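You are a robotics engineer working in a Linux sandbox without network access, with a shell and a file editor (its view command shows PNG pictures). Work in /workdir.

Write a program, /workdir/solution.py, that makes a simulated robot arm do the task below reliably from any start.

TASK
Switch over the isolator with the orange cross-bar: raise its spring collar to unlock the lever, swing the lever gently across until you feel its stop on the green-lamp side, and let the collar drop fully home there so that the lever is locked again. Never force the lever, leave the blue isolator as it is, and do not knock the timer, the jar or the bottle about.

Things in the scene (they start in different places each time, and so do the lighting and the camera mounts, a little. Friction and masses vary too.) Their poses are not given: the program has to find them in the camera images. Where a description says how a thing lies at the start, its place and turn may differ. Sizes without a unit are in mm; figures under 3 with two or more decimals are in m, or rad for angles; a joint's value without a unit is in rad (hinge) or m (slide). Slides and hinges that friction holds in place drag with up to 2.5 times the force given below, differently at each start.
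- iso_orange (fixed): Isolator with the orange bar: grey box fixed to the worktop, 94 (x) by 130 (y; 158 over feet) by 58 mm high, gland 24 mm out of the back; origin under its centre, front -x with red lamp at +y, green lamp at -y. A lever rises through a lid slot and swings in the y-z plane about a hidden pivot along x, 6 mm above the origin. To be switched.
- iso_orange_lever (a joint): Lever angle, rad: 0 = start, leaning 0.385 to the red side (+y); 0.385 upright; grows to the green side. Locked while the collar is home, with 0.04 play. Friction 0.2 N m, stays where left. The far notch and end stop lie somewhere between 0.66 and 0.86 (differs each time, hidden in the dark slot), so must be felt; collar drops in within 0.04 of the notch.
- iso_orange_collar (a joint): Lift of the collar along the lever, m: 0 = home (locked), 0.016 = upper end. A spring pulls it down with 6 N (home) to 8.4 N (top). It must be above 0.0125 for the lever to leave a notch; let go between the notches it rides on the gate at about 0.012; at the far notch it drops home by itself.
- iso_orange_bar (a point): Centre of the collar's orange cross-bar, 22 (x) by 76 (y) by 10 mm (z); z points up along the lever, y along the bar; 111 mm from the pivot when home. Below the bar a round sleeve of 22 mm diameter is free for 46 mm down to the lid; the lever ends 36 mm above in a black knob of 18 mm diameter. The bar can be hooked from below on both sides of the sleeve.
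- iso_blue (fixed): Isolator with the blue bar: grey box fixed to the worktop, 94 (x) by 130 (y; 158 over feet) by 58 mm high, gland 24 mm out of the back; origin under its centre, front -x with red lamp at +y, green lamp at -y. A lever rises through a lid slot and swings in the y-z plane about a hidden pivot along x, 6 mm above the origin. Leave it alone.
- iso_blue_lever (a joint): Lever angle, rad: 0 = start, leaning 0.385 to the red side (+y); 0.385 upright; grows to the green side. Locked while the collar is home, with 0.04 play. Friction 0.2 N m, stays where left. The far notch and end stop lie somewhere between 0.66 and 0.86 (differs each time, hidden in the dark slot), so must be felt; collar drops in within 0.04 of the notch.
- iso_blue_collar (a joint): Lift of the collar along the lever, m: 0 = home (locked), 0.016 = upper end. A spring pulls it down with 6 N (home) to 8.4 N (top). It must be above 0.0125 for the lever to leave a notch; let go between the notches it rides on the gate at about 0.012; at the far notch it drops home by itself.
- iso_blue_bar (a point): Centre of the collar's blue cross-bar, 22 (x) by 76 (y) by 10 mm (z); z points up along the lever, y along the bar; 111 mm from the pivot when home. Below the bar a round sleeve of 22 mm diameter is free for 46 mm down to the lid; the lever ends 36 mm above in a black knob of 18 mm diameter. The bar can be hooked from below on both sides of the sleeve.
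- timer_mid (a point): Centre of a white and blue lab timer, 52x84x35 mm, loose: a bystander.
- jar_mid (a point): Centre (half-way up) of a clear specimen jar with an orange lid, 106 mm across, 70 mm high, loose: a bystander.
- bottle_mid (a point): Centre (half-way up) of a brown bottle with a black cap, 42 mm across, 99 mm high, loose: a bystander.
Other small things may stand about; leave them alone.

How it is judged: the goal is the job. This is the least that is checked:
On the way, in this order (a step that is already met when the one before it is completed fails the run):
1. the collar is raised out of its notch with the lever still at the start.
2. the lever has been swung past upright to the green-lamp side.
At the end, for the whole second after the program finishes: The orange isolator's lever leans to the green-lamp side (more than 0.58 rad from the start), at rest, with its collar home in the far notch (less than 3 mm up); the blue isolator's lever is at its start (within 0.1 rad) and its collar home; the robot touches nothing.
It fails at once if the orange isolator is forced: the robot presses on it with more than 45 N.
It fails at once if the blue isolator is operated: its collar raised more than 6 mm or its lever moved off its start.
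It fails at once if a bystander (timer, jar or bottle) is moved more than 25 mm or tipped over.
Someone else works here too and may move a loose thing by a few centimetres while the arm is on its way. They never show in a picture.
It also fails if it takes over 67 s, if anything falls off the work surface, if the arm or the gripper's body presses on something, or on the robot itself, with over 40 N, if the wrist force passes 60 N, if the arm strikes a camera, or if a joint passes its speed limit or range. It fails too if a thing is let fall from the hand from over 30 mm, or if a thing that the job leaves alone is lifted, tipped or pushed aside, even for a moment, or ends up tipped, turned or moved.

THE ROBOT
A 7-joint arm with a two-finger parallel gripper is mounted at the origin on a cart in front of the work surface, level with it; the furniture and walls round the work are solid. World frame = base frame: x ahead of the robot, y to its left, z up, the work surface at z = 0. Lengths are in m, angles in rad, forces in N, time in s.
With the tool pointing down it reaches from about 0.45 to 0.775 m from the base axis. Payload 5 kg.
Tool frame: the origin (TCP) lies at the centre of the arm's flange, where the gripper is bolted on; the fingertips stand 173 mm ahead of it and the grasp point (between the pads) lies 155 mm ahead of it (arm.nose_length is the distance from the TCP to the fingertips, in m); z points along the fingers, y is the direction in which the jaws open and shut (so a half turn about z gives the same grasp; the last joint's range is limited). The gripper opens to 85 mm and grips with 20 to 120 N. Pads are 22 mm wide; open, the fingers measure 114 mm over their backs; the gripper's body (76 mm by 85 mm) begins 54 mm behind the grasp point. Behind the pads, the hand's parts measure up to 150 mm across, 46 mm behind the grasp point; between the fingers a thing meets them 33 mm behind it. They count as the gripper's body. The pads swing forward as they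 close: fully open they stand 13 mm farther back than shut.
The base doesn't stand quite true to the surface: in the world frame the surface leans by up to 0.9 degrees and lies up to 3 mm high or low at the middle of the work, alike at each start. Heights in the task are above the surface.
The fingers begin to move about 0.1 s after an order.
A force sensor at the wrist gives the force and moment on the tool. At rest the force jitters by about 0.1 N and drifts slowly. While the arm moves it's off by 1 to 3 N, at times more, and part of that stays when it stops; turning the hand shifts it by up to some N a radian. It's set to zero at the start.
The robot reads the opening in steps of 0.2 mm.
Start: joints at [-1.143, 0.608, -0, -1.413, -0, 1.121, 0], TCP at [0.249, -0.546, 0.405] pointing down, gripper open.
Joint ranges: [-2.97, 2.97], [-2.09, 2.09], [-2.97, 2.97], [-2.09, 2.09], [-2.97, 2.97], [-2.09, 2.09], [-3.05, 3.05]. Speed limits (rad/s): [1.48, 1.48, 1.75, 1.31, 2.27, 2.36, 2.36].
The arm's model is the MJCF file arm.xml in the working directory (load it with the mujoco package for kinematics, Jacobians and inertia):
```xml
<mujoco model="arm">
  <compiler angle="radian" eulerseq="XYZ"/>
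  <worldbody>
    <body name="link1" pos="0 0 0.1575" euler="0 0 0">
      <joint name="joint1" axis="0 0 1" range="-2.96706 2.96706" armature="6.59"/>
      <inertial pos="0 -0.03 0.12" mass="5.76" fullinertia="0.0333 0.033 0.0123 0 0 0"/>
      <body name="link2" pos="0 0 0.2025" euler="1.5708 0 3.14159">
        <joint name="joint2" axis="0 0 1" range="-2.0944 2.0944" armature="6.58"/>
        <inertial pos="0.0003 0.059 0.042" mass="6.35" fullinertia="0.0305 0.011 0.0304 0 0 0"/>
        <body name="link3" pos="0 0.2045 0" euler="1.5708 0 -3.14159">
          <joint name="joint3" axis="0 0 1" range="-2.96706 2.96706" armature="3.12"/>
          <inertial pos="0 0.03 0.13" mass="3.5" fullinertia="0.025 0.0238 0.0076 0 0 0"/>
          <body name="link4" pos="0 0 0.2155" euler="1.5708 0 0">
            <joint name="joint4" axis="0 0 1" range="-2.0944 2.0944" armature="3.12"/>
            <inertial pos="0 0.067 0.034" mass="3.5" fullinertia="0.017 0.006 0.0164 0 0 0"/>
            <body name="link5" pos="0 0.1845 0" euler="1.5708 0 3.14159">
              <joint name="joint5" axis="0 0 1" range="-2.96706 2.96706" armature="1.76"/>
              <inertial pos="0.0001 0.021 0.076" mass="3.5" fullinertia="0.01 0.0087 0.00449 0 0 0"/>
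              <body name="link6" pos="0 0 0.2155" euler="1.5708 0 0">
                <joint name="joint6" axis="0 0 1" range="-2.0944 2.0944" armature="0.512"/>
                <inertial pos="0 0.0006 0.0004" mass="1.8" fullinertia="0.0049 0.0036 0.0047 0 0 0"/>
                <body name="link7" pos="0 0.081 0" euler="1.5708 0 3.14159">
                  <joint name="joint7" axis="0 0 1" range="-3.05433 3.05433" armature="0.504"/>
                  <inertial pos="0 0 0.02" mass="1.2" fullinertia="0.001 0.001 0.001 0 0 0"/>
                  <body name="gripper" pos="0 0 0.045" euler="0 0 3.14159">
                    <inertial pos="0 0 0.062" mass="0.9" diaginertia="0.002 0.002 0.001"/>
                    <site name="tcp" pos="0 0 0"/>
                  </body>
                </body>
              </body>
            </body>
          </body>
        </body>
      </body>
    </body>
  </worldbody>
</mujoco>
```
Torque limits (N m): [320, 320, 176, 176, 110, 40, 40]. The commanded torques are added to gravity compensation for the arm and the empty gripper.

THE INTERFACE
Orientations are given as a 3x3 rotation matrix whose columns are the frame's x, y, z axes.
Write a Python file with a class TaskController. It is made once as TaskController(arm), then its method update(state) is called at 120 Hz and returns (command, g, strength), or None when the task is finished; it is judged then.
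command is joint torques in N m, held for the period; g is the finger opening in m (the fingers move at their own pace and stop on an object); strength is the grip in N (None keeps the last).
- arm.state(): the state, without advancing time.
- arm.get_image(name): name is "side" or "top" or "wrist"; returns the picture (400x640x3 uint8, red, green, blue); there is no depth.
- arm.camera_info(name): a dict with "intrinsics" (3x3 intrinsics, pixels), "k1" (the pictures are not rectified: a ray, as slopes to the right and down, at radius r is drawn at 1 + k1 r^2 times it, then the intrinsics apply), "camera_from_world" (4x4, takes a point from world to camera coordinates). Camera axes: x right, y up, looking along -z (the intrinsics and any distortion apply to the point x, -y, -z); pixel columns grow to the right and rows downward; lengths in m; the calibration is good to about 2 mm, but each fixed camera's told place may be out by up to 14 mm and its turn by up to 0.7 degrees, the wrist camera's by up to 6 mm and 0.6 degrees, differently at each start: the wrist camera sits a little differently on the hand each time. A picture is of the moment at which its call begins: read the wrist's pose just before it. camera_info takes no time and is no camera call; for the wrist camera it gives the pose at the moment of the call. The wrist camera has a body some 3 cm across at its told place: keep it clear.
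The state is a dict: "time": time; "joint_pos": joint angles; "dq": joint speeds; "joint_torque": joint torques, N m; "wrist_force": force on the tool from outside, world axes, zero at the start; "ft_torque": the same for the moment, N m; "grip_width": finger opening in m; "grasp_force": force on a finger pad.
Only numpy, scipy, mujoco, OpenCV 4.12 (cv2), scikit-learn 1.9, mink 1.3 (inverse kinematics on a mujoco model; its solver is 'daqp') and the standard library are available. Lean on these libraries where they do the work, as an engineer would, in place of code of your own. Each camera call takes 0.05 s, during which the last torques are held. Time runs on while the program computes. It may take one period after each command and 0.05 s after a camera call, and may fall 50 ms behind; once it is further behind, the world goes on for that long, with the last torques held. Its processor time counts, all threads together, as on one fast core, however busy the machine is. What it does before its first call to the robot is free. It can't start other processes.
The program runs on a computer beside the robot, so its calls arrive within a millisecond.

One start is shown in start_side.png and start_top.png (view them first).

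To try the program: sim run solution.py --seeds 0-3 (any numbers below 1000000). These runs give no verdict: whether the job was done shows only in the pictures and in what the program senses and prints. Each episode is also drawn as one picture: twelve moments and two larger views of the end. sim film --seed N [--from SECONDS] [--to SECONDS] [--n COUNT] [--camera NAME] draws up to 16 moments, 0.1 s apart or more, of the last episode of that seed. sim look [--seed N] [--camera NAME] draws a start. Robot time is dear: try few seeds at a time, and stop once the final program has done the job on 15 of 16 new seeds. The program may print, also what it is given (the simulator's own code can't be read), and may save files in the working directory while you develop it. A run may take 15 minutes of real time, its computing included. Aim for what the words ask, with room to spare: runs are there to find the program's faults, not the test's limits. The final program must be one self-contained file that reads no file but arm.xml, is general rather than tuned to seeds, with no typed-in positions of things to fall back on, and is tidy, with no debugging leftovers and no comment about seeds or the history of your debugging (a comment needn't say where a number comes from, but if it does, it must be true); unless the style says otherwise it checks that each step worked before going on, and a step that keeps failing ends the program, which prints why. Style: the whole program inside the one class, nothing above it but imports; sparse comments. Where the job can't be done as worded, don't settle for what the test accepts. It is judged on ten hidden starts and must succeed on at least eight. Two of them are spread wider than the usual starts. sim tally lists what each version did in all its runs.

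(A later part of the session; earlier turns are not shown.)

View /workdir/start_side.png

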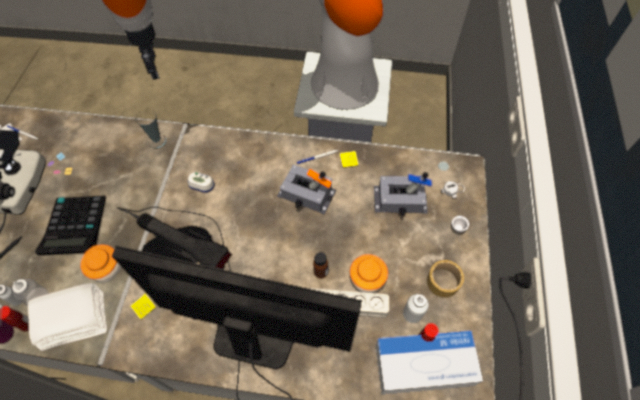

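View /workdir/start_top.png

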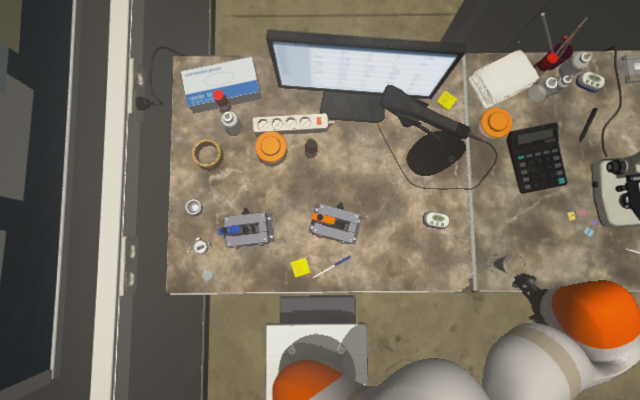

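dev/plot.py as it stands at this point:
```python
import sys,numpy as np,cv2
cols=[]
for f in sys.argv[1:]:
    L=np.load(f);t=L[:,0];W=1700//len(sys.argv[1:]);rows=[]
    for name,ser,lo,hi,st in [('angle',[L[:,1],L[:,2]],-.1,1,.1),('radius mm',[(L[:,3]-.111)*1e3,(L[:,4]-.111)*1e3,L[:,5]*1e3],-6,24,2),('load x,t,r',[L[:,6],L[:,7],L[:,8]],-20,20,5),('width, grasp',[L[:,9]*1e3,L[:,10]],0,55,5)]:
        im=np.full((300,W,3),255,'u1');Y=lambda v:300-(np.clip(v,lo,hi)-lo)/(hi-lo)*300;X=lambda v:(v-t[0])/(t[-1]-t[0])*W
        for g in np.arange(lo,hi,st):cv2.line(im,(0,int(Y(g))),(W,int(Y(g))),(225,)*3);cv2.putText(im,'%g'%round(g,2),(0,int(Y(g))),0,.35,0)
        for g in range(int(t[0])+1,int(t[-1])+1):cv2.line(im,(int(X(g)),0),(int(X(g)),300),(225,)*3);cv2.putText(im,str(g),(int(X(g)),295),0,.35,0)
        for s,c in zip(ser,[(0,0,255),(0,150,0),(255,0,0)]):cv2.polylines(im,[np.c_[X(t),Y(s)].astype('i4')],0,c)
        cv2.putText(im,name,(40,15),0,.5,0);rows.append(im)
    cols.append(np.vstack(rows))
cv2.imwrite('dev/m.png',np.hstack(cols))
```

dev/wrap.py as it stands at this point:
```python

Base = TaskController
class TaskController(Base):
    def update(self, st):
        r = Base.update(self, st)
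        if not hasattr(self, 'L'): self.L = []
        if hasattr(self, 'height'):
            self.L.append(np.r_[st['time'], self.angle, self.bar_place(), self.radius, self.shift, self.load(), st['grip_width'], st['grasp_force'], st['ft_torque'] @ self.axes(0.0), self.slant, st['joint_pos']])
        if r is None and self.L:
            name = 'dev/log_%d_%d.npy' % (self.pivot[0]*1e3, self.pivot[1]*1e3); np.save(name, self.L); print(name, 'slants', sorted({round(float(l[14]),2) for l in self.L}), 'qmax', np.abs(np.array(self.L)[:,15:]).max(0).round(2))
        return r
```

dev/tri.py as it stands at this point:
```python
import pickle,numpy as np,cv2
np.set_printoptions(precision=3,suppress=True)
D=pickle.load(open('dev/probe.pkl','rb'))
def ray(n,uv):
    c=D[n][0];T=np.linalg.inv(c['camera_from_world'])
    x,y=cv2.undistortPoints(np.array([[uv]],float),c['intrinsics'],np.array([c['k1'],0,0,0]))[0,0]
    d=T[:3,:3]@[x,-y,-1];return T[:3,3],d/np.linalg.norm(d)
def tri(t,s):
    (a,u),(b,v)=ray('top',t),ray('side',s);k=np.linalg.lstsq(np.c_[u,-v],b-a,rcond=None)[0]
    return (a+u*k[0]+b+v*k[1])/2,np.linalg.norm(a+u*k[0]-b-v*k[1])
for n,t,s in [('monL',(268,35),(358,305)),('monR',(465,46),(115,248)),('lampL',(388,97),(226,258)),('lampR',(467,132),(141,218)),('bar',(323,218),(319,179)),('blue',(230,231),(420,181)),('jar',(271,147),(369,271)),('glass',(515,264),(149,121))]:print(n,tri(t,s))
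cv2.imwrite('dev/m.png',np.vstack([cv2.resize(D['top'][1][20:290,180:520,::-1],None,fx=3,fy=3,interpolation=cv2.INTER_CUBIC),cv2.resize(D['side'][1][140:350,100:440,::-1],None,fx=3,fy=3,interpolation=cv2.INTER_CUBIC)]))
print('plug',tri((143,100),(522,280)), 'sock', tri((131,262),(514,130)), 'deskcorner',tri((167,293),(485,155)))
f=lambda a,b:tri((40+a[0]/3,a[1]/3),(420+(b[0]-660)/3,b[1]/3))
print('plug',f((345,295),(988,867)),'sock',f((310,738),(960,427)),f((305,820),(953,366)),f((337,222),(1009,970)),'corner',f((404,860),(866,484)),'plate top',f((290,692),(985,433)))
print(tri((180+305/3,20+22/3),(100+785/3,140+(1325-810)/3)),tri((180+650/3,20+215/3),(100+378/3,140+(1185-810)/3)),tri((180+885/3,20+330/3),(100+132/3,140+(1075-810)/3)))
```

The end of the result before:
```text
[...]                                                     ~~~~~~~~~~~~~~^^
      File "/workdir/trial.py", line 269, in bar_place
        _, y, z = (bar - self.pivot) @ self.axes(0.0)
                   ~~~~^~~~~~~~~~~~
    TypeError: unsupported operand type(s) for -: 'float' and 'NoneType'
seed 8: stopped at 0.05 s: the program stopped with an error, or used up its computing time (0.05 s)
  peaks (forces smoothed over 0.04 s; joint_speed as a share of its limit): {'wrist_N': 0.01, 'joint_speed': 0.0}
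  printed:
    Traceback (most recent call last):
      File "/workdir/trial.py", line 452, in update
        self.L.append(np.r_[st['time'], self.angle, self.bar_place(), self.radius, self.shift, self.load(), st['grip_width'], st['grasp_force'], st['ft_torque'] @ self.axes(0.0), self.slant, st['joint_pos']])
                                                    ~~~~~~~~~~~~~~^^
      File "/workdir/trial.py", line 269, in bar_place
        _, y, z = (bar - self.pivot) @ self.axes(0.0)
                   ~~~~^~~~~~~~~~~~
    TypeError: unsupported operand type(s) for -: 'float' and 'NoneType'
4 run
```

```bash
cd /workdir; sed -i "s/if hasattr(self, 'height'):/if self.pivot is not None:/" dev/wrap.py; cat >> dev/wrap.py <<'E'
    def fit(self, f, s, sp):
        x = Base.fit(self, f, s, sp); print('misfit', np.abs(f(x)).mean().round(2), np.round(x,4).tolist()); return x
    def slide_collar(self, p):
        t = yield from Base.slide_collar(self, p); print('slide %.1f at t=%.1f' % (t*1e3, self.state['time'])); return t
E
cat solution.py dev/wrap.py > trial.py; sim run trial.py --seeds 4,37,25,8
```

```text
seed 4: ran (36.75 s)
  peaks (forces smoothed over 0.04 s; joint_speed as a share of its limit): {'wrist_N': 16.58, 'joint_speed': 0.55}
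  printed:
    misfit 0.3 [0.3932, -0.2347, 0.1063, 0.1473, 0.3818, -0.0003, -0.0039, 0.0026, 0.0036, -0.0028, -0.001, -1.0318]
    slide 16.1 at t=13.4
    slide -4.1 at t=15.8
    slide 4.1 at t=23.3
    Felt the stop at 0.83 rad with 7.2 N
    slide -16.2 at t=29.9
    misfit 0.29 [0.8362, 0.0007]
    Switched and locked: lever at 0.84 rad, collar 0.7 mm up
    dev/log_399_-275.npy slants [-0.25, 0.2] qmax [0.78 0.77 0.   2.06 0.56 1.14 2.61]
seed 37: ran (39.29 s)
  peaks (forces smoothed over 0.04 s; joint_speed as a share of its limit): {'wrist_N': 15.86, 'joint_speed': 0.55}
  printed:
    misfit 0.29 [0.5481, 0.3332, 0.1057, -0.0524, 0.3843, 0.0019, -0.0013, 0.0046, -0.0026, 0.0021, 0.0011, -0.9679]
    slide 16.1 at t=16.3
    slide -4.2 at t=19.1
    slide 4.2 at t=26.6
    Felt the stop at 0.77 rad with 8.7 N
    slide -16.2 at t=32.5
    misfit 0.24 [0.754, -0.0007]
    Switched and locked: lever at 0.75 rad, collar -0.7 mm up
    dev/log_545_291.npy slants [-0.28, 0.25] qmax [0.61 0.9  0.   1.58 0.35 1.3  1.39]
seed 25: ran (29.53 s)
  peaks (forces smoothed over 0.04 s; joint_speed as a share of its limit): {'wrist_N': 15.47, 'joint_speed': 0.55}
  printed:
    misfit 0.26 [0.5392, -0.1189, 0.108, -0.4882, 0.3843, 0.0037, 0.0008, 0.0018, -0.0018, -0.0054, -0.0005, -0.9346]
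    slide 16.2 at t=14.4
    Felt the stop at 0.84 rad with 8.2 N
    slide -16.2 at t=22.1
    misfit 0.29 [0.8264, 0.0014]
    Switched and locked: lever at 0.83 rad, collar 1.4 mm up
    dev/log_519_-155.npy slants [0.05] qmax [0.64 0.82 0.   1.72 0.57 1.2  2.1 ]
seed 8: ran (39.49 s)
  peaks (forces smoothed over 0.04 s; joint_speed as a share of its limit): {'wrist_N': 17.21, 'joint_speed': 0.55}
  printed:
    misfit 0.27 [0.3783, 0.2597, 0.1071, 0.2145, 0.3838, 0.0029, -0.0006, 0.0026, 0.0019, 0.0049, 0.0018, -0.7464]
    slide 16.1 at t=16.1
    slide -4.1 at t=18.6
    slide 4.1 at t=26.1
    Felt the stop at 0.78 rad with 7.5 N
    slide -16.2 at t=32.4
    misfit 0.3 [0.7626, -0.0016]
    Switched and locked: lever at 0.76 rad, collar -1.6 mm up
    dev/log_387_219.npy slants [-0.25, 0.2] qmax [0.75 0.58 0.   2.04 0.36 1.04 1.82]
seed 4 drawn, picture: /workdir/pics/film_15_4.png
seed 8 drawn, picture: /workdir/pics/film_15_8.png
seed 25 drawn, picture: /workdir/pics/film_15_25.png
seed 37 drawn, picture: /workdir/pics/film_15_37.png
4 run
```

```bash
cd /workdir; python dev/plot.py dev/log_399_-275.npy dev/log_519_-155.npy; sim film --seed 37 --from 8 --to 24 --n 8 --camera top;  sim film --seed 25 --from 9 --to 24 --n 8 --camera wrist
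```

View /workdir/dev/m.png

View /workdir/pics/film_15_37.png

```text
picture: /workdir/pics/part_0_37.png
picture: /workdir/pics/part_1_25.png
```

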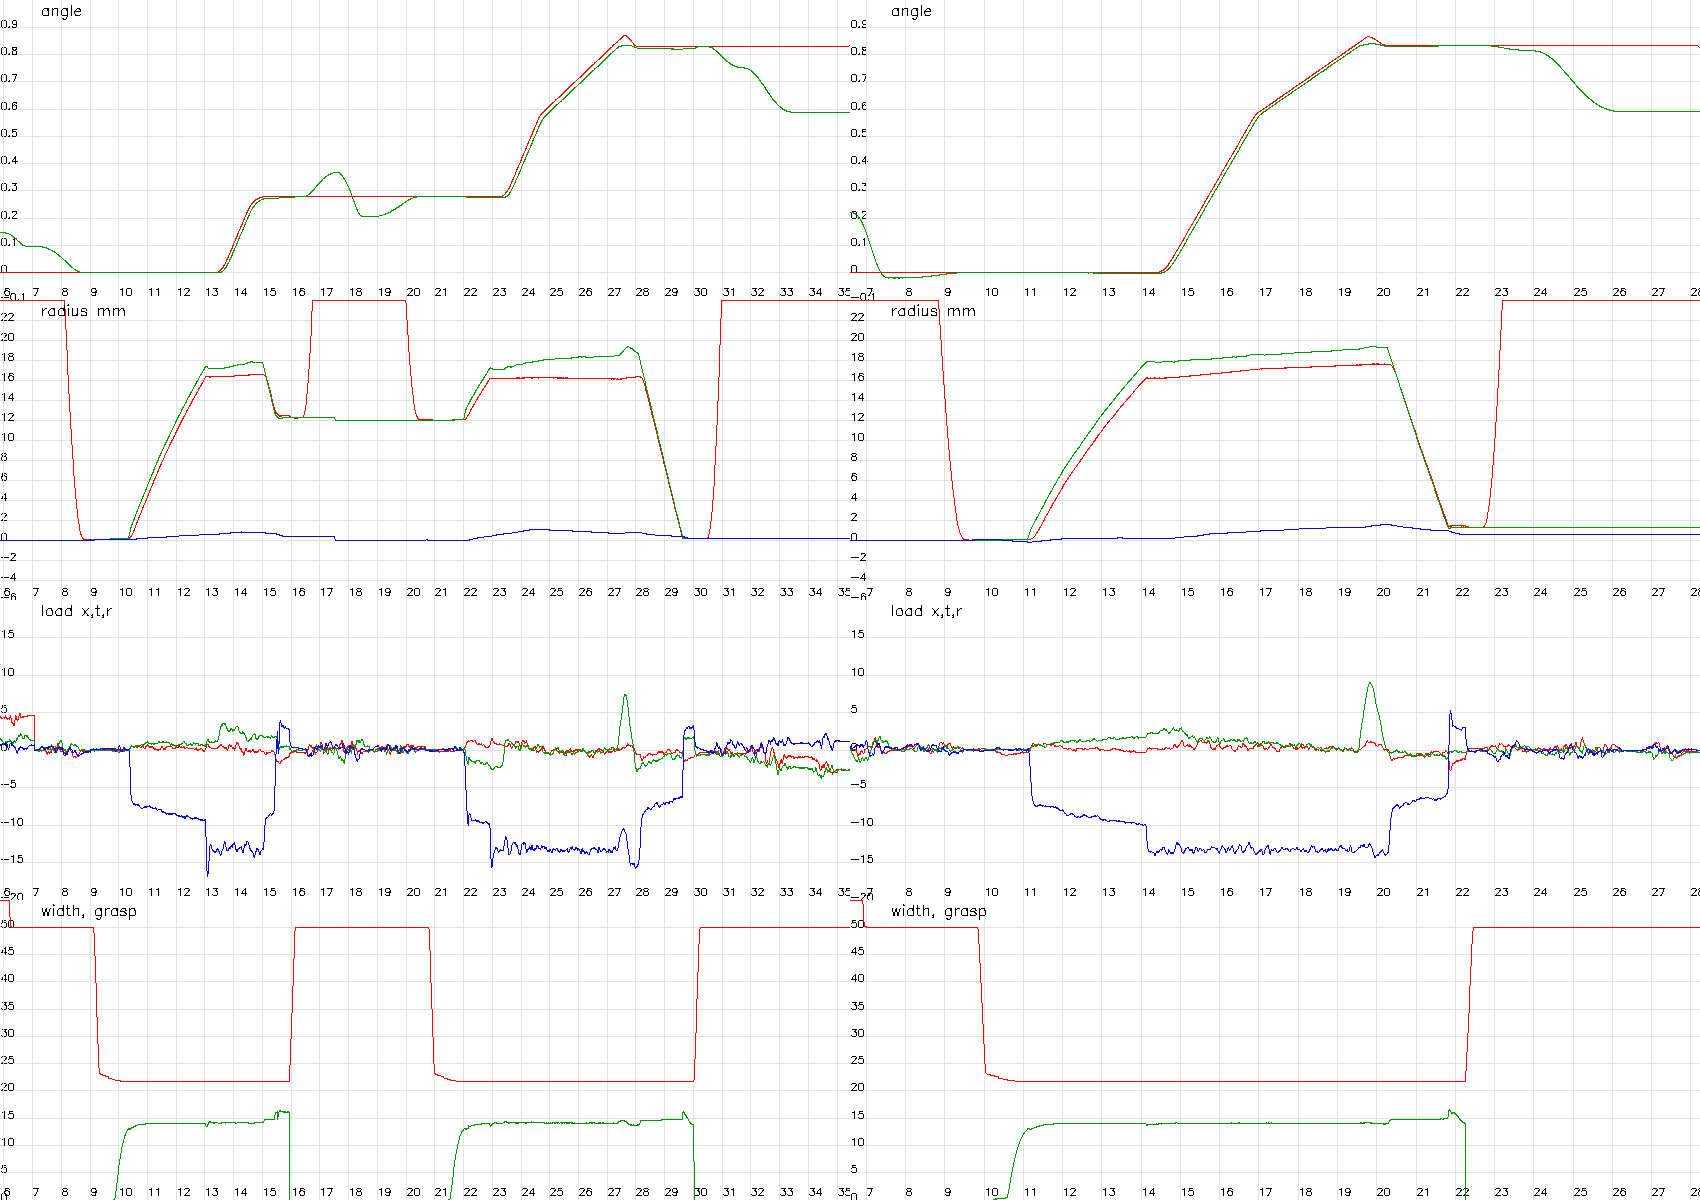

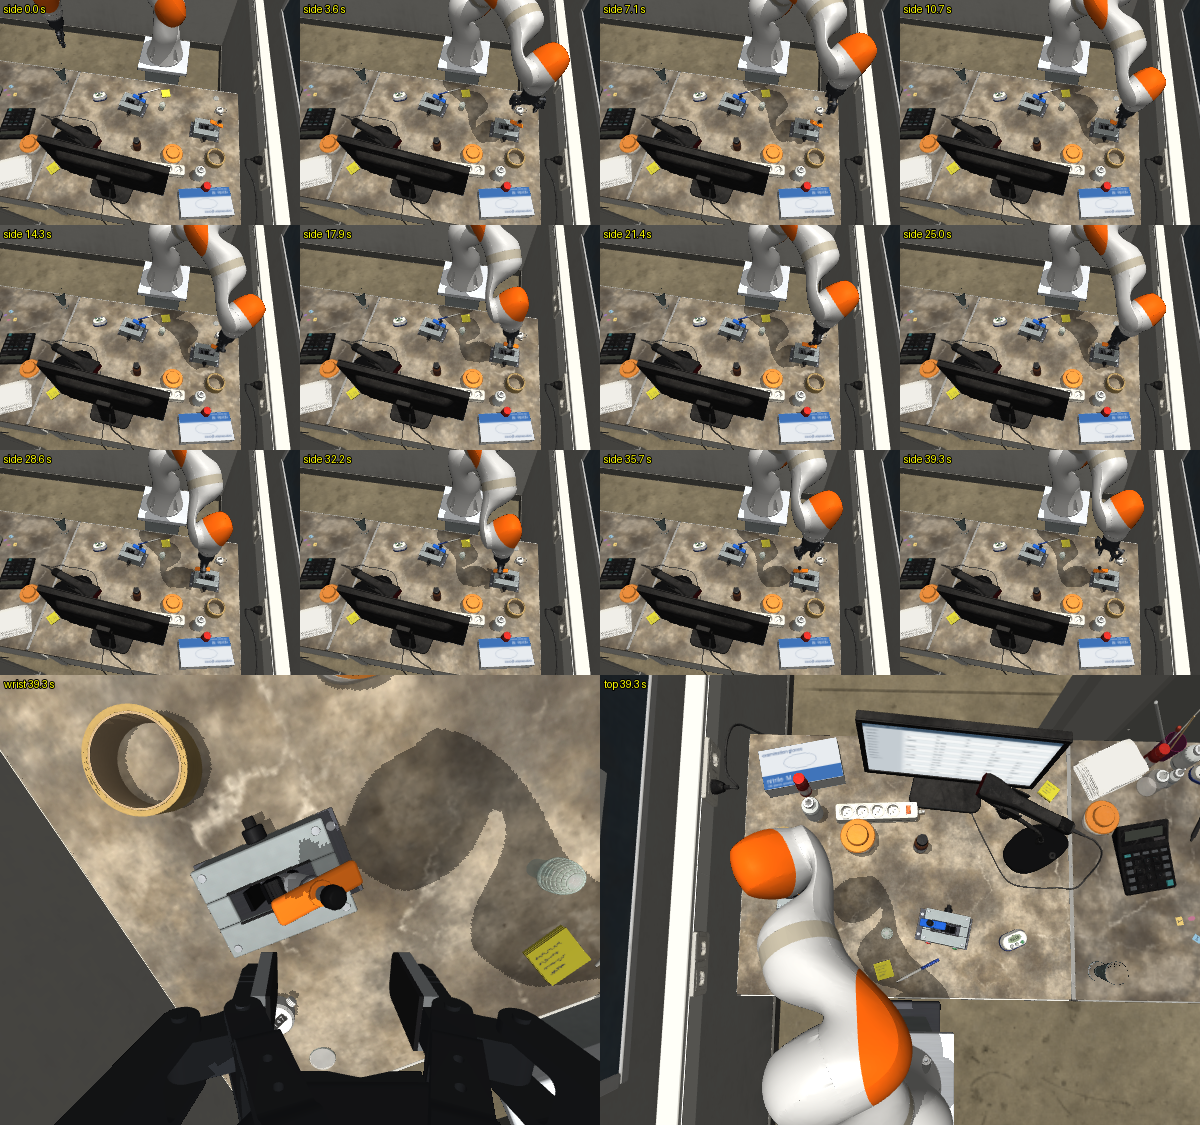

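```bash
cd /workdir; sed -i 's/PULL = 13.5/PULL = 14.5/' solution.py; cat solution.py dev/wrap.py > trial.py; cat >> trial.py <<'E'
    n = 0
    def plan_stroke(self):
        g = Base.plan_stroke(self); self.n += 1
        if self.n == 1: self.slant = -0.7; g = 0.2
        if self.n == 2: self.slant = 0.3; g = .88
        if self.n == 3: self.slant = 0.75
        return g
    def swing(self, goal):
        if self.n == 2:
            yield from Base.swing(self, 0.5); return True
        return (yield from Base.swing(self, goal))
E
sim run trial.py --seeds 15
```

```bash
cd /workdir; cat solution.py
```

```text
seed 15: ran (47.88 s)
  peaks (forces smoothed over 0.04 s; joint_speed as a share of its limit): {'wrist_N': 16.84, 'joint_speed': 0.55}
  printed:
    misfit 0.23 [0.4777, -0.0947, 0.1085, -0.0484, 0.3869, 0.0055, -0.0018, 0.0002, 0.0055, -0.0027, -0.0001, -0.7927]
    slide 16.2 at t=13.9
    slide -3.5 at t=16.0
    slide 3.5 at t=24.1
    slide -3.6 at t=26.6
    misfit 0.31 [0.4872, 0.013]
    Trying again: the collar sank 3.6 mm at 0.50 rad
    slide 3.5 at t=37.2
    Felt the stop at 0.75 rad with 5.8 N
    slide -16.2 at t=42.0
    misfit 0.22 [0.7341, 0.001]
    Switched and locked: lever at 0.73 rad, collar 1.0 mm up
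    dev/log_475_-136.npy slants [-0.7, 0.3, 0.75] qmax [0.55 0.7  0.   1.89 0.88 1.18 2.38]
seed 15 drawn, picture: /workdir/pics/film_16_15.png
1 run
```

```text
import itertools

import cv2
import mink
import mujoco
import numpy as np
from scipy.optimize import least_squares
from scipy.spatial.transform import Rotation


class TaskController:
    """Finds the orange isolator, pinches its cross-bar from above and switches it by feel.

    "angle" is the lever's travel from its start, "lean" a tilt from the vertical towards the
    red lamp, and "slant" the hand's lean less the lever's. The steps are generators that
    yield once per control period.
    """

    class Failure(Exception):
        pass

    DT = 1 / 120
    SPEED_LIMITS = np.array([1.48, 1.48, 1.75, 1.31, 2.27, 2.36, 2.36])
    SHOULDER = np.array([0.0, 0.0, 0.36])
    TCP_TO_GRASP = 0.155
    WRIST_TO_GRASP = 0.281
    WRIST_MIN_REACH = 0.42   # the elbow's range ends just inside this
    WRIST_EASY_RADIUS = 0.70
    WRIST_MAX_SIDE = 0.385   # keeps the wrist off the side wall
    EASY_LEAN = 0.47         # beyond this the hand comes low over its neighbours

    START_LEAN = 0.385
    BAR_RADIUS = 0.111
    BAR_HEIGHT = 0.109
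    BAR_HALF_SIZE = np.array([0.011, 0.038, 0.005])
    BAR_ROUNDING = 0.0035
    COLLAR_TRAVEL = 0.016
    GATE_LIFT = 0.012
    STOP_FROM, STOP_TO = 0.60, 0.88

    BAR_AHEAD = 0.009        # of the grasp point, so that the knob clears the palm
    HOVER = 0.07
    OPENING = 0.05
    STRENGTH = 20.0
    PINCH = 14.0             # per pad; below the lowest strength, so it is set through the opening
    PULL = 14.5
    STOP_FORCE = 7.0
    GIVE = 0.0012            # m/s per N

    def __init__(self, arm):
        self.arm = arm
        self.model = mujoco.MjModel.from_xml_path("arm.xml")
        self.data = mujoco.MjData(self.model)
        self.config = mink.Configuration(self.model)
        self.hand_task = mink.FrameTask("tcp", "site", position_cost=1.0, orientation_cost=0.5)
        self.elbow_task = mink.PostureTask(self.model, [0, 0, 0.005, 0, 0, 0, 0])
        self.elbow_task.set_target(np.zeros(7))
        self.limits = [mink.ConfigurationLimit(self.model, min_distance_from_limits=0.02)]

        self.state = arm.state()
        self.q = self.state["joint_pos"].copy()
        self.dq, self.ddq = np.zeros((2, 7))
        self.force, self.tare = np.zeros((2, 3))
        self.opening, self.pinch = 0.085, self.PINCH
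        self.pivot = self.yaw = self.mount = None
        self.angle = self.lift = self.slant = self.shift = 0.0
        self.radius, self.height = self.BAR_RADIUS, self.HOVER
        self.steps = self.run()

    def update(self, state):
        self.state = state
        self.data.qpos[:], self.data.qvel[:] = state["joint_pos"], state["dq"]
        mujoco.mj_forward(self.model, self.data)
        self.force += 0.25 * (state["wrist_force"] - self.force)
        try:
            next(self.steps)
        except StopIteration:
            return None
        except self.Failure as reason:
            print(f"Gave up: {reason}")
            return None
        accel = self.ddq + 400 * (self.q - state["joint_pos"]) + 36 * (self.dq - state["dq"])
        torque = np.zeros(7)
        mujoco.mj_mulM(self.model, self.data, torque, accel)
        return torque, self.opening, self.STRENGTH

    # The job

    def run(self):
        yield from self.locate()
        setbacks = 0
        while True:
            try:
                if (yield from self.stroke()):
                    yield from self.confirm()
                    return
            except self.Failure as reason:
                setbacks += 1
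                if setbacks == 3 or self.state["time"] > 45:
                    raise
                print(f"Trying again: {reason}")
                self.pinch += 3.0

    def stroke(self):
        """One grasp's worth of swinging; returns whether the lever was locked at its stop."""
        goal = self.plan_stroke()
        self.lift = self.GATE_LIFT if self.lift > self.GATE_LIFT / 2 else 0.0
        self.radius, self.shift, self.height = self.BAR_RADIUS + self.lift, 0.0, self.HOVER
        self.opening = self.OPENING
        yield from self.move_to(*self.hand_pose())
        try:
            yield from self.take_hold()
            yield from self.raise_collar()
            at_stop = yield from self.swing(goal)
            yield from self.lower_collar(at_stop)
        except self.Failure:
            yield from self.let_go()
            yield from self.inspect()
            raise
        yield from self.let_go()
        return at_stop

    def plan_stroke(self):
        """Sets the slant and returns the angle to swing to. Where the wrist has no room for the
        whole swing with one grasp, the collar is rested on the gate and taken afresh."""
        rests = [angle for angle in np.linspace(0.18, 0.53, 8) if angle > self.angle + 0.03]
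        angles = np.r_[min(self.angle, self.STOP_FROM), rests, np.linspace(self.STOP_FROM, self.STOP_TO, 4)]
        slants = np.linspace(-0.8, 0.8, 65)
        leans = self.START_LEAN - angles[:, None] + slants
        ups = self.axes(leans.ravel())[:, :, 2].reshape(*leans.shape, 3)
        levers = self.axes(self.START_LEAN - angles)[:, None, :, 2]
        strain = np.abs(leans) + 5 * np.maximum(np.abs(leans) - self.EASY_LEAN, 0)
        for lift, height in itertools.product((0, self.COLLAR_TRAVEL), (0, self.HOVER)):
            wrists = (self.pivot + (self.BAR_RADIUS + lift) * levers
                      + (self.WRIST_TO_GRASP + self.BAR_AHEAD + height) * ups)
            strain += 2 * np.maximum(np.linalg.norm(wrists[..., :2], axis=-1) - self.WRIST_EASY_RADIUS, 0)
            strain[np.linalg.norm(wrists - self.SHOULDER, axis=-1) < self.WRIST_MIN_REACH] = np.inf
            strain[wrists[..., 1] > self.WRIST_MAX_SIDE] = np.inf

        # Cheapest way on from each resting angle: few grasps, with the hand near upright.
        best = {len(angles) - 1: (0.0, None, None)}
        for i in range(len(rests), -1, -1):
            options = []
            for j, (onward, _, _) in best.items():
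                worst = strain[i:j + 1].max(axis=0)
                options.append((onward + 0.2 + worst.min(), angles[j], slants[worst.argmin()]))
            best[i] = min(options)
        cost, goal, self.slant = best[0]
        if np.isinf(cost):
            raise self.Failure("the lever is out of the arm's reach")
        return goal

    def take_hold(self):
        yield from self.wait(0.2)
        self.tare = self.force.copy()
        for share in self.ramp(1.6):
            self.height = self.HOVER * (1 - share)
            yield from self.track()
            if np.linalg.norm(self.load()) > 8:
                raise self.Failure("the hand met something on its way down to the bar")
        yield from self.wait(0.35)
        self.tare = self.force.copy()
        self.opening = 2 * self.BAR_HALF_SIZE[0] + 0.0015
        deadline = self.state["time"] + 3.0
        while abs(self.state["grasp_force"] - self.pinch) > 1.0:
            if self.state["time"] > deadline:
                raise self.Failure("the pads did not close on the bar")
            yield from self.comply(pull=0.0)
        self.check_grip()

    def raise_collar(self):
        travel = yield from self.slide_collar(self.PULL)
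        if abs(self.lift + travel - self.COLLAR_TRAVEL) > 0.003:
            raise self.Failure(f"the collar rose {1000 * travel:.1f} mm from {1000 * self.lift:.1f} mm")

    def swing(self, goal):
        """Swings to the goal or to the stop; returns whether the stop was felt."""
        start, speed, drag = self.angle, 0.0, 0.0
        far = goal > self.STOP_FROM
        end = goal + 0.08 if far else goal
        while self.angle < end - 0.002:
            wanted = min(0.25 if self.angle < self.STOP_FROM - 0.04 else 0.1, 4 * (end - self.angle) + 0.02)
            speed += np.clip(wanted - speed, -self.DT, 0.6 * self.DT)
            self.angle += speed * self.DT
            yield from self.comply(self.PULL)
            self.check_grip()
            resistance = self.load()[1]
            if self.angle < max(self.STOP_FROM, start + 0.04):
                drag += 0.02 * (resistance - drag)
            if resistance > drag + self.STOP_FORCE or resistance > 18:
                felt_at = self.bar_place()[0]
                if felt_at < self.STOP_FROM:
                    raise self.Failure(f"the lever stuck at {felt_at:.2f} rad")
                print(f"Felt the stop at {felt_at:.2f} rad with {resistance:.1f} N")
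                yield from self.ease_to(felt_at - 0.005)
                return True
        if far:
            raise self.Failure("felt no stop on the green side")
        return False

    def ease_to(self, angle):
        start = self.angle
        for share in self.ramp(0.5):
            self.angle = start + share * (angle - start)
            yield from self.comply(self.PULL)

    def lower_collar(self, at_stop):
        travel = yield from self.slide_collar(-3.0)
        self.lift = 0.0 if at_stop else self.GATE_LIFT
        if abs(self.COLLAR_TRAVEL + travel - self.lift) > 0.003:
            raise self.Failure(f"the collar sank {-1000 * travel:.1f} mm at {self.angle:.2f} rad")

    def slide_collar(self, pull):
        """Follows the collar until it rests against the given pull; returns how far it rose."""
        start, began = self.bar_place()[1], self.state["time"]
        moving = began
        while self.state["time"] < moving + 0.25:
            yield from self.comply(pull)
            self.check_grip()
            if abs(pull + self.load()[2]) > 1.2:
                moving = self.state["time"]
            if self.state["time"] > began + 6 or abs(self.bar_place()[1] - start) > 0.022:
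                raise self.Failure("the collar did not come to rest")
        return self.bar_place()[1] - start

    def check_grip(self):
        if abs(self.state["grip_width"] - 2 * self.BAR_HALF_SIZE[0]) > 0.005:
            raise self.Failure("the bar is not between the pads")
        if np.linalg.norm(self.load()) > 30:
            raise self.Failure("the lever resists too much")

    def let_go(self):
        self.opening = self.OPENING
        yield from self.wait(0.5)
        if self.state["grip_width"] < self.OPENING - 0.01:
            yield from self.wait(1.0)
        if self.state["grip_width"] < self.OPENING - 0.01:
            raise self.Failure("the fingers did not open")
        start = self.height
        for share in self.ramp(1.2):
            self.height = start + share * (self.HOVER - start)
            yield from self.track()

    def confirm(self):
        yield from self.inspect()
        report = f"lever at {self.angle:.2f} rad, collar {1000 * self.lift:.1f} mm up"
        if self.angle < self.STOP_FROM - 0.02 or self.lift > self.GATE_LIFT / 2:
            raise self.Failure(f"not locked on the green side: {report}")
        print(f"Switched and locked: {report}")

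    # Geometry and force

    def axes(self, lean):
        """Columns: along the pivot, towards the red side, and up, for one lean or several."""
        tilt = Rotation.from_rotvec(np.multiply.outer(lean, [-1, 0, 0]))
        return (Rotation.from_euler("z", self.yaw) * tilt).as_matrix()

    def hand_pose(self):
        """Grasp point and hand axes for holding the bar, drawn back by self.height; camera on the red side."""
        lever = self.axes(self.START_LEAN - self.angle)
        across, side, up = self.axes(self.START_LEAN - self.angle + self.slant).T
        bar = self.pivot + lever @ [self.shift, 0, self.radius]
        return bar + (self.BAR_AHEAD + self.height) * up, np.column_stack([side, across, -up])

    def bar_place(self):
        """Lever angle and distance from the pivot of the bar in the hand."""
        fingers = self.data.site_xmat[0].reshape(3, 3)[:, 2]
        bar = self.data.site_xpos[0] + (self.TCP_TO_GRASP + self.BAR_AHEAD) * fingers
        _, y, z = (bar - self.pivot) @ self.axes(0.0)
        return self.START_LEAN - np.arctan2(y, z), np.hypot(y, z)

    def load(self):
        """Force on the hand in the lever's axes."""
        return (self.force - self.tare) @ self.axes(self.START_LEAN - self.angle)

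    def comply(self, pull):
        """One period of holding the bar: keeps the pinch and the pull, and gives way along the pivot."""
        across, _, up = self.load()
        self.opening += 1.2e-6 * (self.state["grasp_force"] - self.pinch)
        self.opening = max(self.opening, 2 * self.BAR_HALF_SIZE[0] - 0.003)
        self.shift += self.DT * np.clip(0.5 * self.GIVE * across, -0.01, 0.01)
        self.radius += self.DT * np.clip(self.GIVE * (pull + up), -0.012, 0.012)
        yield from self.track()

    # Motion

    def solve_ik(self, point, hand, iterations):
        self.config.update(self.q)
        self.hand_task.set_target(mink.SE3.from_rotation_and_translation(
            mink.SO3.from_matrix(hand), point - self.TCP_TO_GRASP * hand[:, 2]))
        for _ in range(iterations):
            step = mink.solve_ik(self.config, [self.hand_task, self.elbow_task], 1.0, "daqp", 1e-6, limits=self.limits)
            size = np.abs(step).max()
            self.config.integrate_inplace(step, 0.3 / max(size, 0.3))
            if size < 1e-4:
                break
        if np.linalg.norm(self.hand_task.compute_error(self.config)) > 0.005:
            raise self.Failure("a pose is out of the arm's reach")
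        return self.config.q.copy()

    def track(self):
        step = self.solve_ik(*self.hand_pose(), iterations=1) - self.q
        self.q = self.q + step / max(1.0, np.max(np.abs(step) / (0.5 * self.SPEED_LIMITS * self.DT)))
        yield

    def move_to(self, point, hand):
        start = self.q
        span = self.solve_ik(point, hand, iterations=40) - start
        duration = max(1.0, 3.4 * np.max(np.abs(span) / self.SPEED_LIMITS))
        yield
        for s in np.linspace(0, 1, round(duration / self.DT)):
            self.q = start + span * s ** 3 * (10 - 15 * s + 6 * s ** 2)
            self.dq = span * 30 * (s * (1 - s)) ** 2 / duration
            self.ddq = span * 60 * s * (1 - s) * (1 - 2 * s) / duration ** 2
            yield

    def ramp(self, duration):
        return 0.5 - 0.5 * np.cos(np.linspace(0, np.pi, round(duration / self.DT)))

    def wait(self, duration):
        for _ in range(round(duration / self.DT)):
            yield

    # Vision

    def locate(self):
        """Sets the pivot, the yaw and the wrist camera's mounting error."""
        top = self.candidates("top")
        yield
        side = self.candidates("side")
        for bar, self.yaw in (top[:1] + side[:1] + top[1:])[:3]:
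            try:
                views = []
                for turn, height in ((0.0, 0.15), (np.pi / 2, 0.19), (np.pi / 2, 0.11)):
                    views.append((yield from self.look(bar, turn, height)))
                self.fit_isolator(views, bar)
                return
            except self.Failure as reason:
                print(f"Looking again: {reason}")
        raise self.Failure("the orange bar was not found")

    def candidates(self, name):
        """Place and yaw of the bar-shaped orange things in a fixed camera, best first."""
        camera = self.arm.camera_info(name)
        mask = self.orange(self.arm.get_image(name), 165)
        count, labels = cv2.connectedComponents(cv2.dilate(mask, np.ones((5, 5))))
        pixels = np.argwhere(mask)
        pose = np.linalg.inv(camera["camera_from_world"])
        found = []
        for label in range(1, count):
            blob = pixels[labels[tuple(pixels.T)] == label]
            if len(blob) < 40:
                continue
            rays = np.c_[self.slopes(camera, blob[:, ::-1]), np.ones(len(blob))] * [1, -1, -1] @ pose[:3, :3].T
            points = pose[:2, 3] + rays[:, :2] * (self.BAR_HEIGHT - pose[2, 3]) / rays[:, 2:]
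            centre, size, degrees = cv2.minAreaRect(points.astype(np.float32))
            yaw = np.radians((degrees + 90 * (size[0] > size[1]) + 90) % 180 - 90)
            misfit = abs(max(size) - 0.071) + 2 * abs(min(size) - 0.022)
            if misfit < 0.045 and centre[0] > 0 and 0.35 < np.hypot(*centre) < 0.8:
                found.append((misfit, np.r_[centre, self.BAR_HEIGHT], yaw))
        return [entry[1:] for entry in sorted(found, key=lambda entry: entry[0])]

    def look(self, bar, turn, height):
        """Pictures the bar from above; returns the camera and the bar's outline as ray slopes."""
        hand = Rotation.from_euler("ZX", [self.yaw + turn, np.pi]).as_matrix()
        distance = np.hypot(*bar[:2])
        x, y = bar[:2] / distance * np.clip(distance, self.WRIST_MIN_REACH, self.WRIST_EASY_RADIUS)
        yield from self.move_to(np.array([x, min(y, self.WRIST_MAX_SIDE - 0.03), bar[2] + height]), hand)
        yield from self.wait(0.3)
        camera = self.arm.camera_info("wrist")
        image = self.arm.get_image("wrist")
        mask = cv2.morphologyEx(self.orange(image, 185), cv2.MORPH_OPEN, np.ones((3, 3)))
        _, labels, stats, centres = cv2.connectedComponentsWithStats(cv2.dilate(mask, np.ones((5, 5))))
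        x, y, z, _ = camera["camera_from_world"] @ np.r_[bar, 1]
        misses = np.linalg.norm(self.slopes(camera, centres) * -z - [x, -y], axis=1)
        near = (misses < 0.06) & (stats[:, cv2.CC_STAT_AREA] > 120)
        near[0] = False
        if not near.any():
            raise self.Failure("the wrist camera does not see the bar")
        region = near[labels].astype(np.uint8)
        left, top, width, rows = cv2.boundingRect(region)
        # The edge lies where red-minus-blue falls to about half of its local peak, in light or shade.
        colour = ((image[..., 0].astype(np.float32) - image[..., 2]) * region)[top:top + rows, left:left + width]
        inside = cv2.resize(colour - 0.55 * cv2.dilate(colour, np.ones((5, 5))), None, fx=4, fy=4) > 1
        hull = cv2.convexHull(cv2.findNonZero(inside.astype(np.uint8)))[:, 0]
        yield
        return camera, self.slopes(camera, (hull + 0.5) / 4 - 0.5 + [left, top])

    def fit_isolator(self, views, guess):
        def residuals(x):
            bar, yaw, lean, mount = x[:3], x[3], x[4], x[5:]
            return np.r_[self.outline_errors(views, bar, yaw, lean, mount), (x - start) / spread]

        start = np.r_[guess, self.yaw, self.START_LEAN, np.zeros(7)]
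        spread = np.r_[0.02, 0.02, 0.003, 0.2, 0.008, [0.0035] * 3, [0.006] * 3, 1.0]
        x = self.fit(residuals, start, spread)
        self.yaw, self.mount = x[3], x[5:]
        self.pivot = x[:3] - self.BAR_RADIUS * self.axes(x[4])[:, 2]

    def inspect(self):
        """Measures the lever's angle and the collar's lift with the wrist camera."""
        def bar_at(angle, lift):
            return self.pivot + (self.BAR_RADIUS + lift) * self.axes(self.START_LEAN - angle)[:, 2]

        def residuals(x):
            return self.outline_errors(views, bar_at(*x), self.yaw, self.START_LEAN - x[0], self.mount)

        views = []
        for turn in (0.4, -0.4):
            views.append((yield from self.look(bar_at(self.angle, 0.0), turn, 0.14)))
        self.angle, self.lift = self.fit(residuals, [self.angle, self.lift], [0.02, 0.003])

    def fit(self, residuals, start, spread):
        result = least_squares(residuals, start, x_scale=spread, loss="soft_l1", ftol=1e-4, max_nfev=40)
        misfit = np.abs(result.fun).mean()
        if misfit > 1.5:
            raise self.Failure(f"the orange shape is not the bar ({misfit:.1f} px off)")
        return result.x

    def outline_errors(self, views, bar, yaw, lean, mount):
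        """Pixels by which a modelled bar overreaches the seen outlines, all round.
        mount holds the camera's shift, its turn, and the outlines' swelling in pixels."""
        turns = np.linspace(0, 2 * np.pi, 32, endpoint=False)
        directions = np.array([np.cos(turns), np.sin(turns)])
        corners = np.array(list(itertools.product((-1, 1), repeat=3))) * (self.BAR_HALF_SIZE - self.BAR_ROUNDING)
        corners = bar + Rotation.from_euler("ZX", [yaw, -lean]).apply(corners)
        twist = Rotation.from_rotvec(mount[3:6]).as_matrix()
        errors = []
        for camera, outline in views:
            pose = camera["camera_from_world"]
            points = (corners @ pose[:3, :3].T + pose[:3, 3] - mount[:3]) @ twist * [1, -1, -1]
            reach = (points[:, :2] / points[:, 2:]) @ directions
            reach += self.BAR_ROUNDING / points[:, 2:] * np.sqrt(1 + reach ** 2)
            errors.append((reach.max(0) - (outline @ directions).max(0)) * camera["intrinsics"][0, 0] + mount[6])
        return np.concatenate(errors)

    @staticmethod
    def orange(image, saturation):
        return cv2.inRange(cv2.cvtColor(image, cv2.COLOR_RGB2HSV), (5, saturation, 45), (22, 255, 255))

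    @staticmethod
    def slopes(camera, pixels):
        distortion = np.array([camera["k1"], 0, 0, 0])
        return cv2.undistortPoints(pixels.reshape(-1, 1, 2).astype(float), camera["intrinsics"], distortion)[:, 0]
```

```bash
cd /workdir; python - <<'E'
s=open('solution.py').read()
for a,b in [("self.orange(self.arm.get_image(name), 165)","self.orange(self.arm.get_image(name))"),("self.orange(image, 185)","self.orange(image)"),("def orange(image, saturation)","def orange(image)"),("(5, saturation, 45), (22, 255, 255)","(5, 165, 45), (24, 255, 255)"),("self.pinch += 3.0","self.pinch += 2.0")]:
    assert s.count(a)==1; s=s.replace(a,b)
open('solution.py','w').write(s)
import pickle,cv2,numpy as np
from solution import TaskController as T
D=pickle.load(open('dev/probe.pkl','rb'))
class A:
    def state(s):return {'joint_pos':np.zeros(7)}
    def camera_info(s,n):return D[n][0]
    def get_image(s,n):return s.im
a=A();c=T(a);n=[]
for k in range(1,47):
    a.im=cv2.imread(f'pics/look_{k}.png')[...,::-1].copy();n.append(len(c.candidates('side' if k<7 else 'top')))
print(n)
E
sim run solution.py --seeds 1000-1007
```

```text
[1, 1, 1, 1, 1, 1, 1, 1, 1, 1, 1, 1, 1, 1, 1, 1, 1, 1, 1, 1, 1, 1, 1, 1, 1, 1, 1, 1, 1, 1, 1, 1, 1, 1, 1, 1, 1, 1, 1, 1, 1, 1, 1, 1, 1, 1]
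seed 1000: ran (38.91 s)
  peaks (forces smoothed over 0.04 s; joint_speed as a share of its limit): {'wrist_N': 17.88, 'joint_speed': 0.55}
  printed:
    Felt the stop at 0.77 rad with 6.8 N
    Switched and locked: lever at 0.74 rad, collar -0.5 mm up
seed 1001: ran (29.37 s)
  peaks (forces smoothed over 0.04 s; joint_speed as a share of its limit): {'wrist_N': 15.91, 'joint_speed': 0.55}
  printed:
    Felt the stop at 0.79 rad with 8.1 N
    Switched and locked: lever at 0.77 rad, collar 2.3 mm up
seed 1002: ran (27.55 s)
  peaks (forces smoothed over 0.04 s; joint_speed as a share of its limit): {'wrist_N': 17.22, 'joint_speed': 0.55}
  printed:
    Felt the stop at 0.74 rad with 9.5 N
    Switched and locked: lever at 0.73 rad, collar 0.1 mm up
seed 1003: ran (29.63 s)
  peaks (forces smoothed over 0.04 s; joint_speed as a share of its limit): {'wrist_N': 17.78, 'joint_speed': 0.55}
  printed:
    Felt the stop at 0.74 rad with 7.7 N
    Switched and locked: lever at 0.73 rad, collar 0.3 mm up
seed 1004: ran (28.19 s)
  peaks (forces smoothed over 0.04 s; joint_speed as a share of its limit): {'wrist_N': 16.7, 'joint_speed': 0.55}
  printed:
    Felt the stop at 0.77 rad with 8.4 N
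    Switched and locked: lever at 0.76 rad, collar 1.3 mm up
seed 1005: ran (28.84 s)
  peaks (forces smoothed over 0.04 s; joint_speed as a share of its limit): {'wrist_N': 16.04, 'joint_speed': 0.55}
  printed:
    Felt the stop at 0.84 rad with 8.1 N
    Switched and locked: lever at 0.83 rad, collar 0.0 mm up
seed 1006: ran (28.74 s)
  peaks (forces smoothed over 0.04 s; joint_speed as a share of its limit): {'wrist_N': 17.27, 'joint_speed': 0.55}
  printed:
    Felt the stop at 0.88 rad with 8.8 N
    Switched and locked: lever at 0.89 rad, collar 1.2 mm up
seed 1007: ran (28.08 s)
  peaks (forces smoothed over 0.04 s; joint_speed as a share of its limit): {'wrist_N': 16.45, 'joint_speed': 0.55}
  printed:
    Felt the stop at 0.83 rad with 7.8 N
    Switched and locked: lever at 0.84 rad, collar -3.2 mm up
seed 1000 drawn, picture: /workdir/pics/film_24_1000.png
seed 1001 drawn, picture: /workdir/pics/film_24_1001.png
seed 1002 drawn, picture: /workdir/pics/film_24_1002.png
seed 1003 drawn, picture: /workdir/pics/film_24_1003.png
seed 1004 drawn, picture: /workdir/pics/film_24_1004.png
seed 1005 drawn, picture: /workdir/pics/film_24_1005.png
seed 1006 drawn, picture: /workdir/pics/film_24_1006.png
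seed 1007 drawn, picture: /workdir/pics/film_24_1007.png
8 run
```

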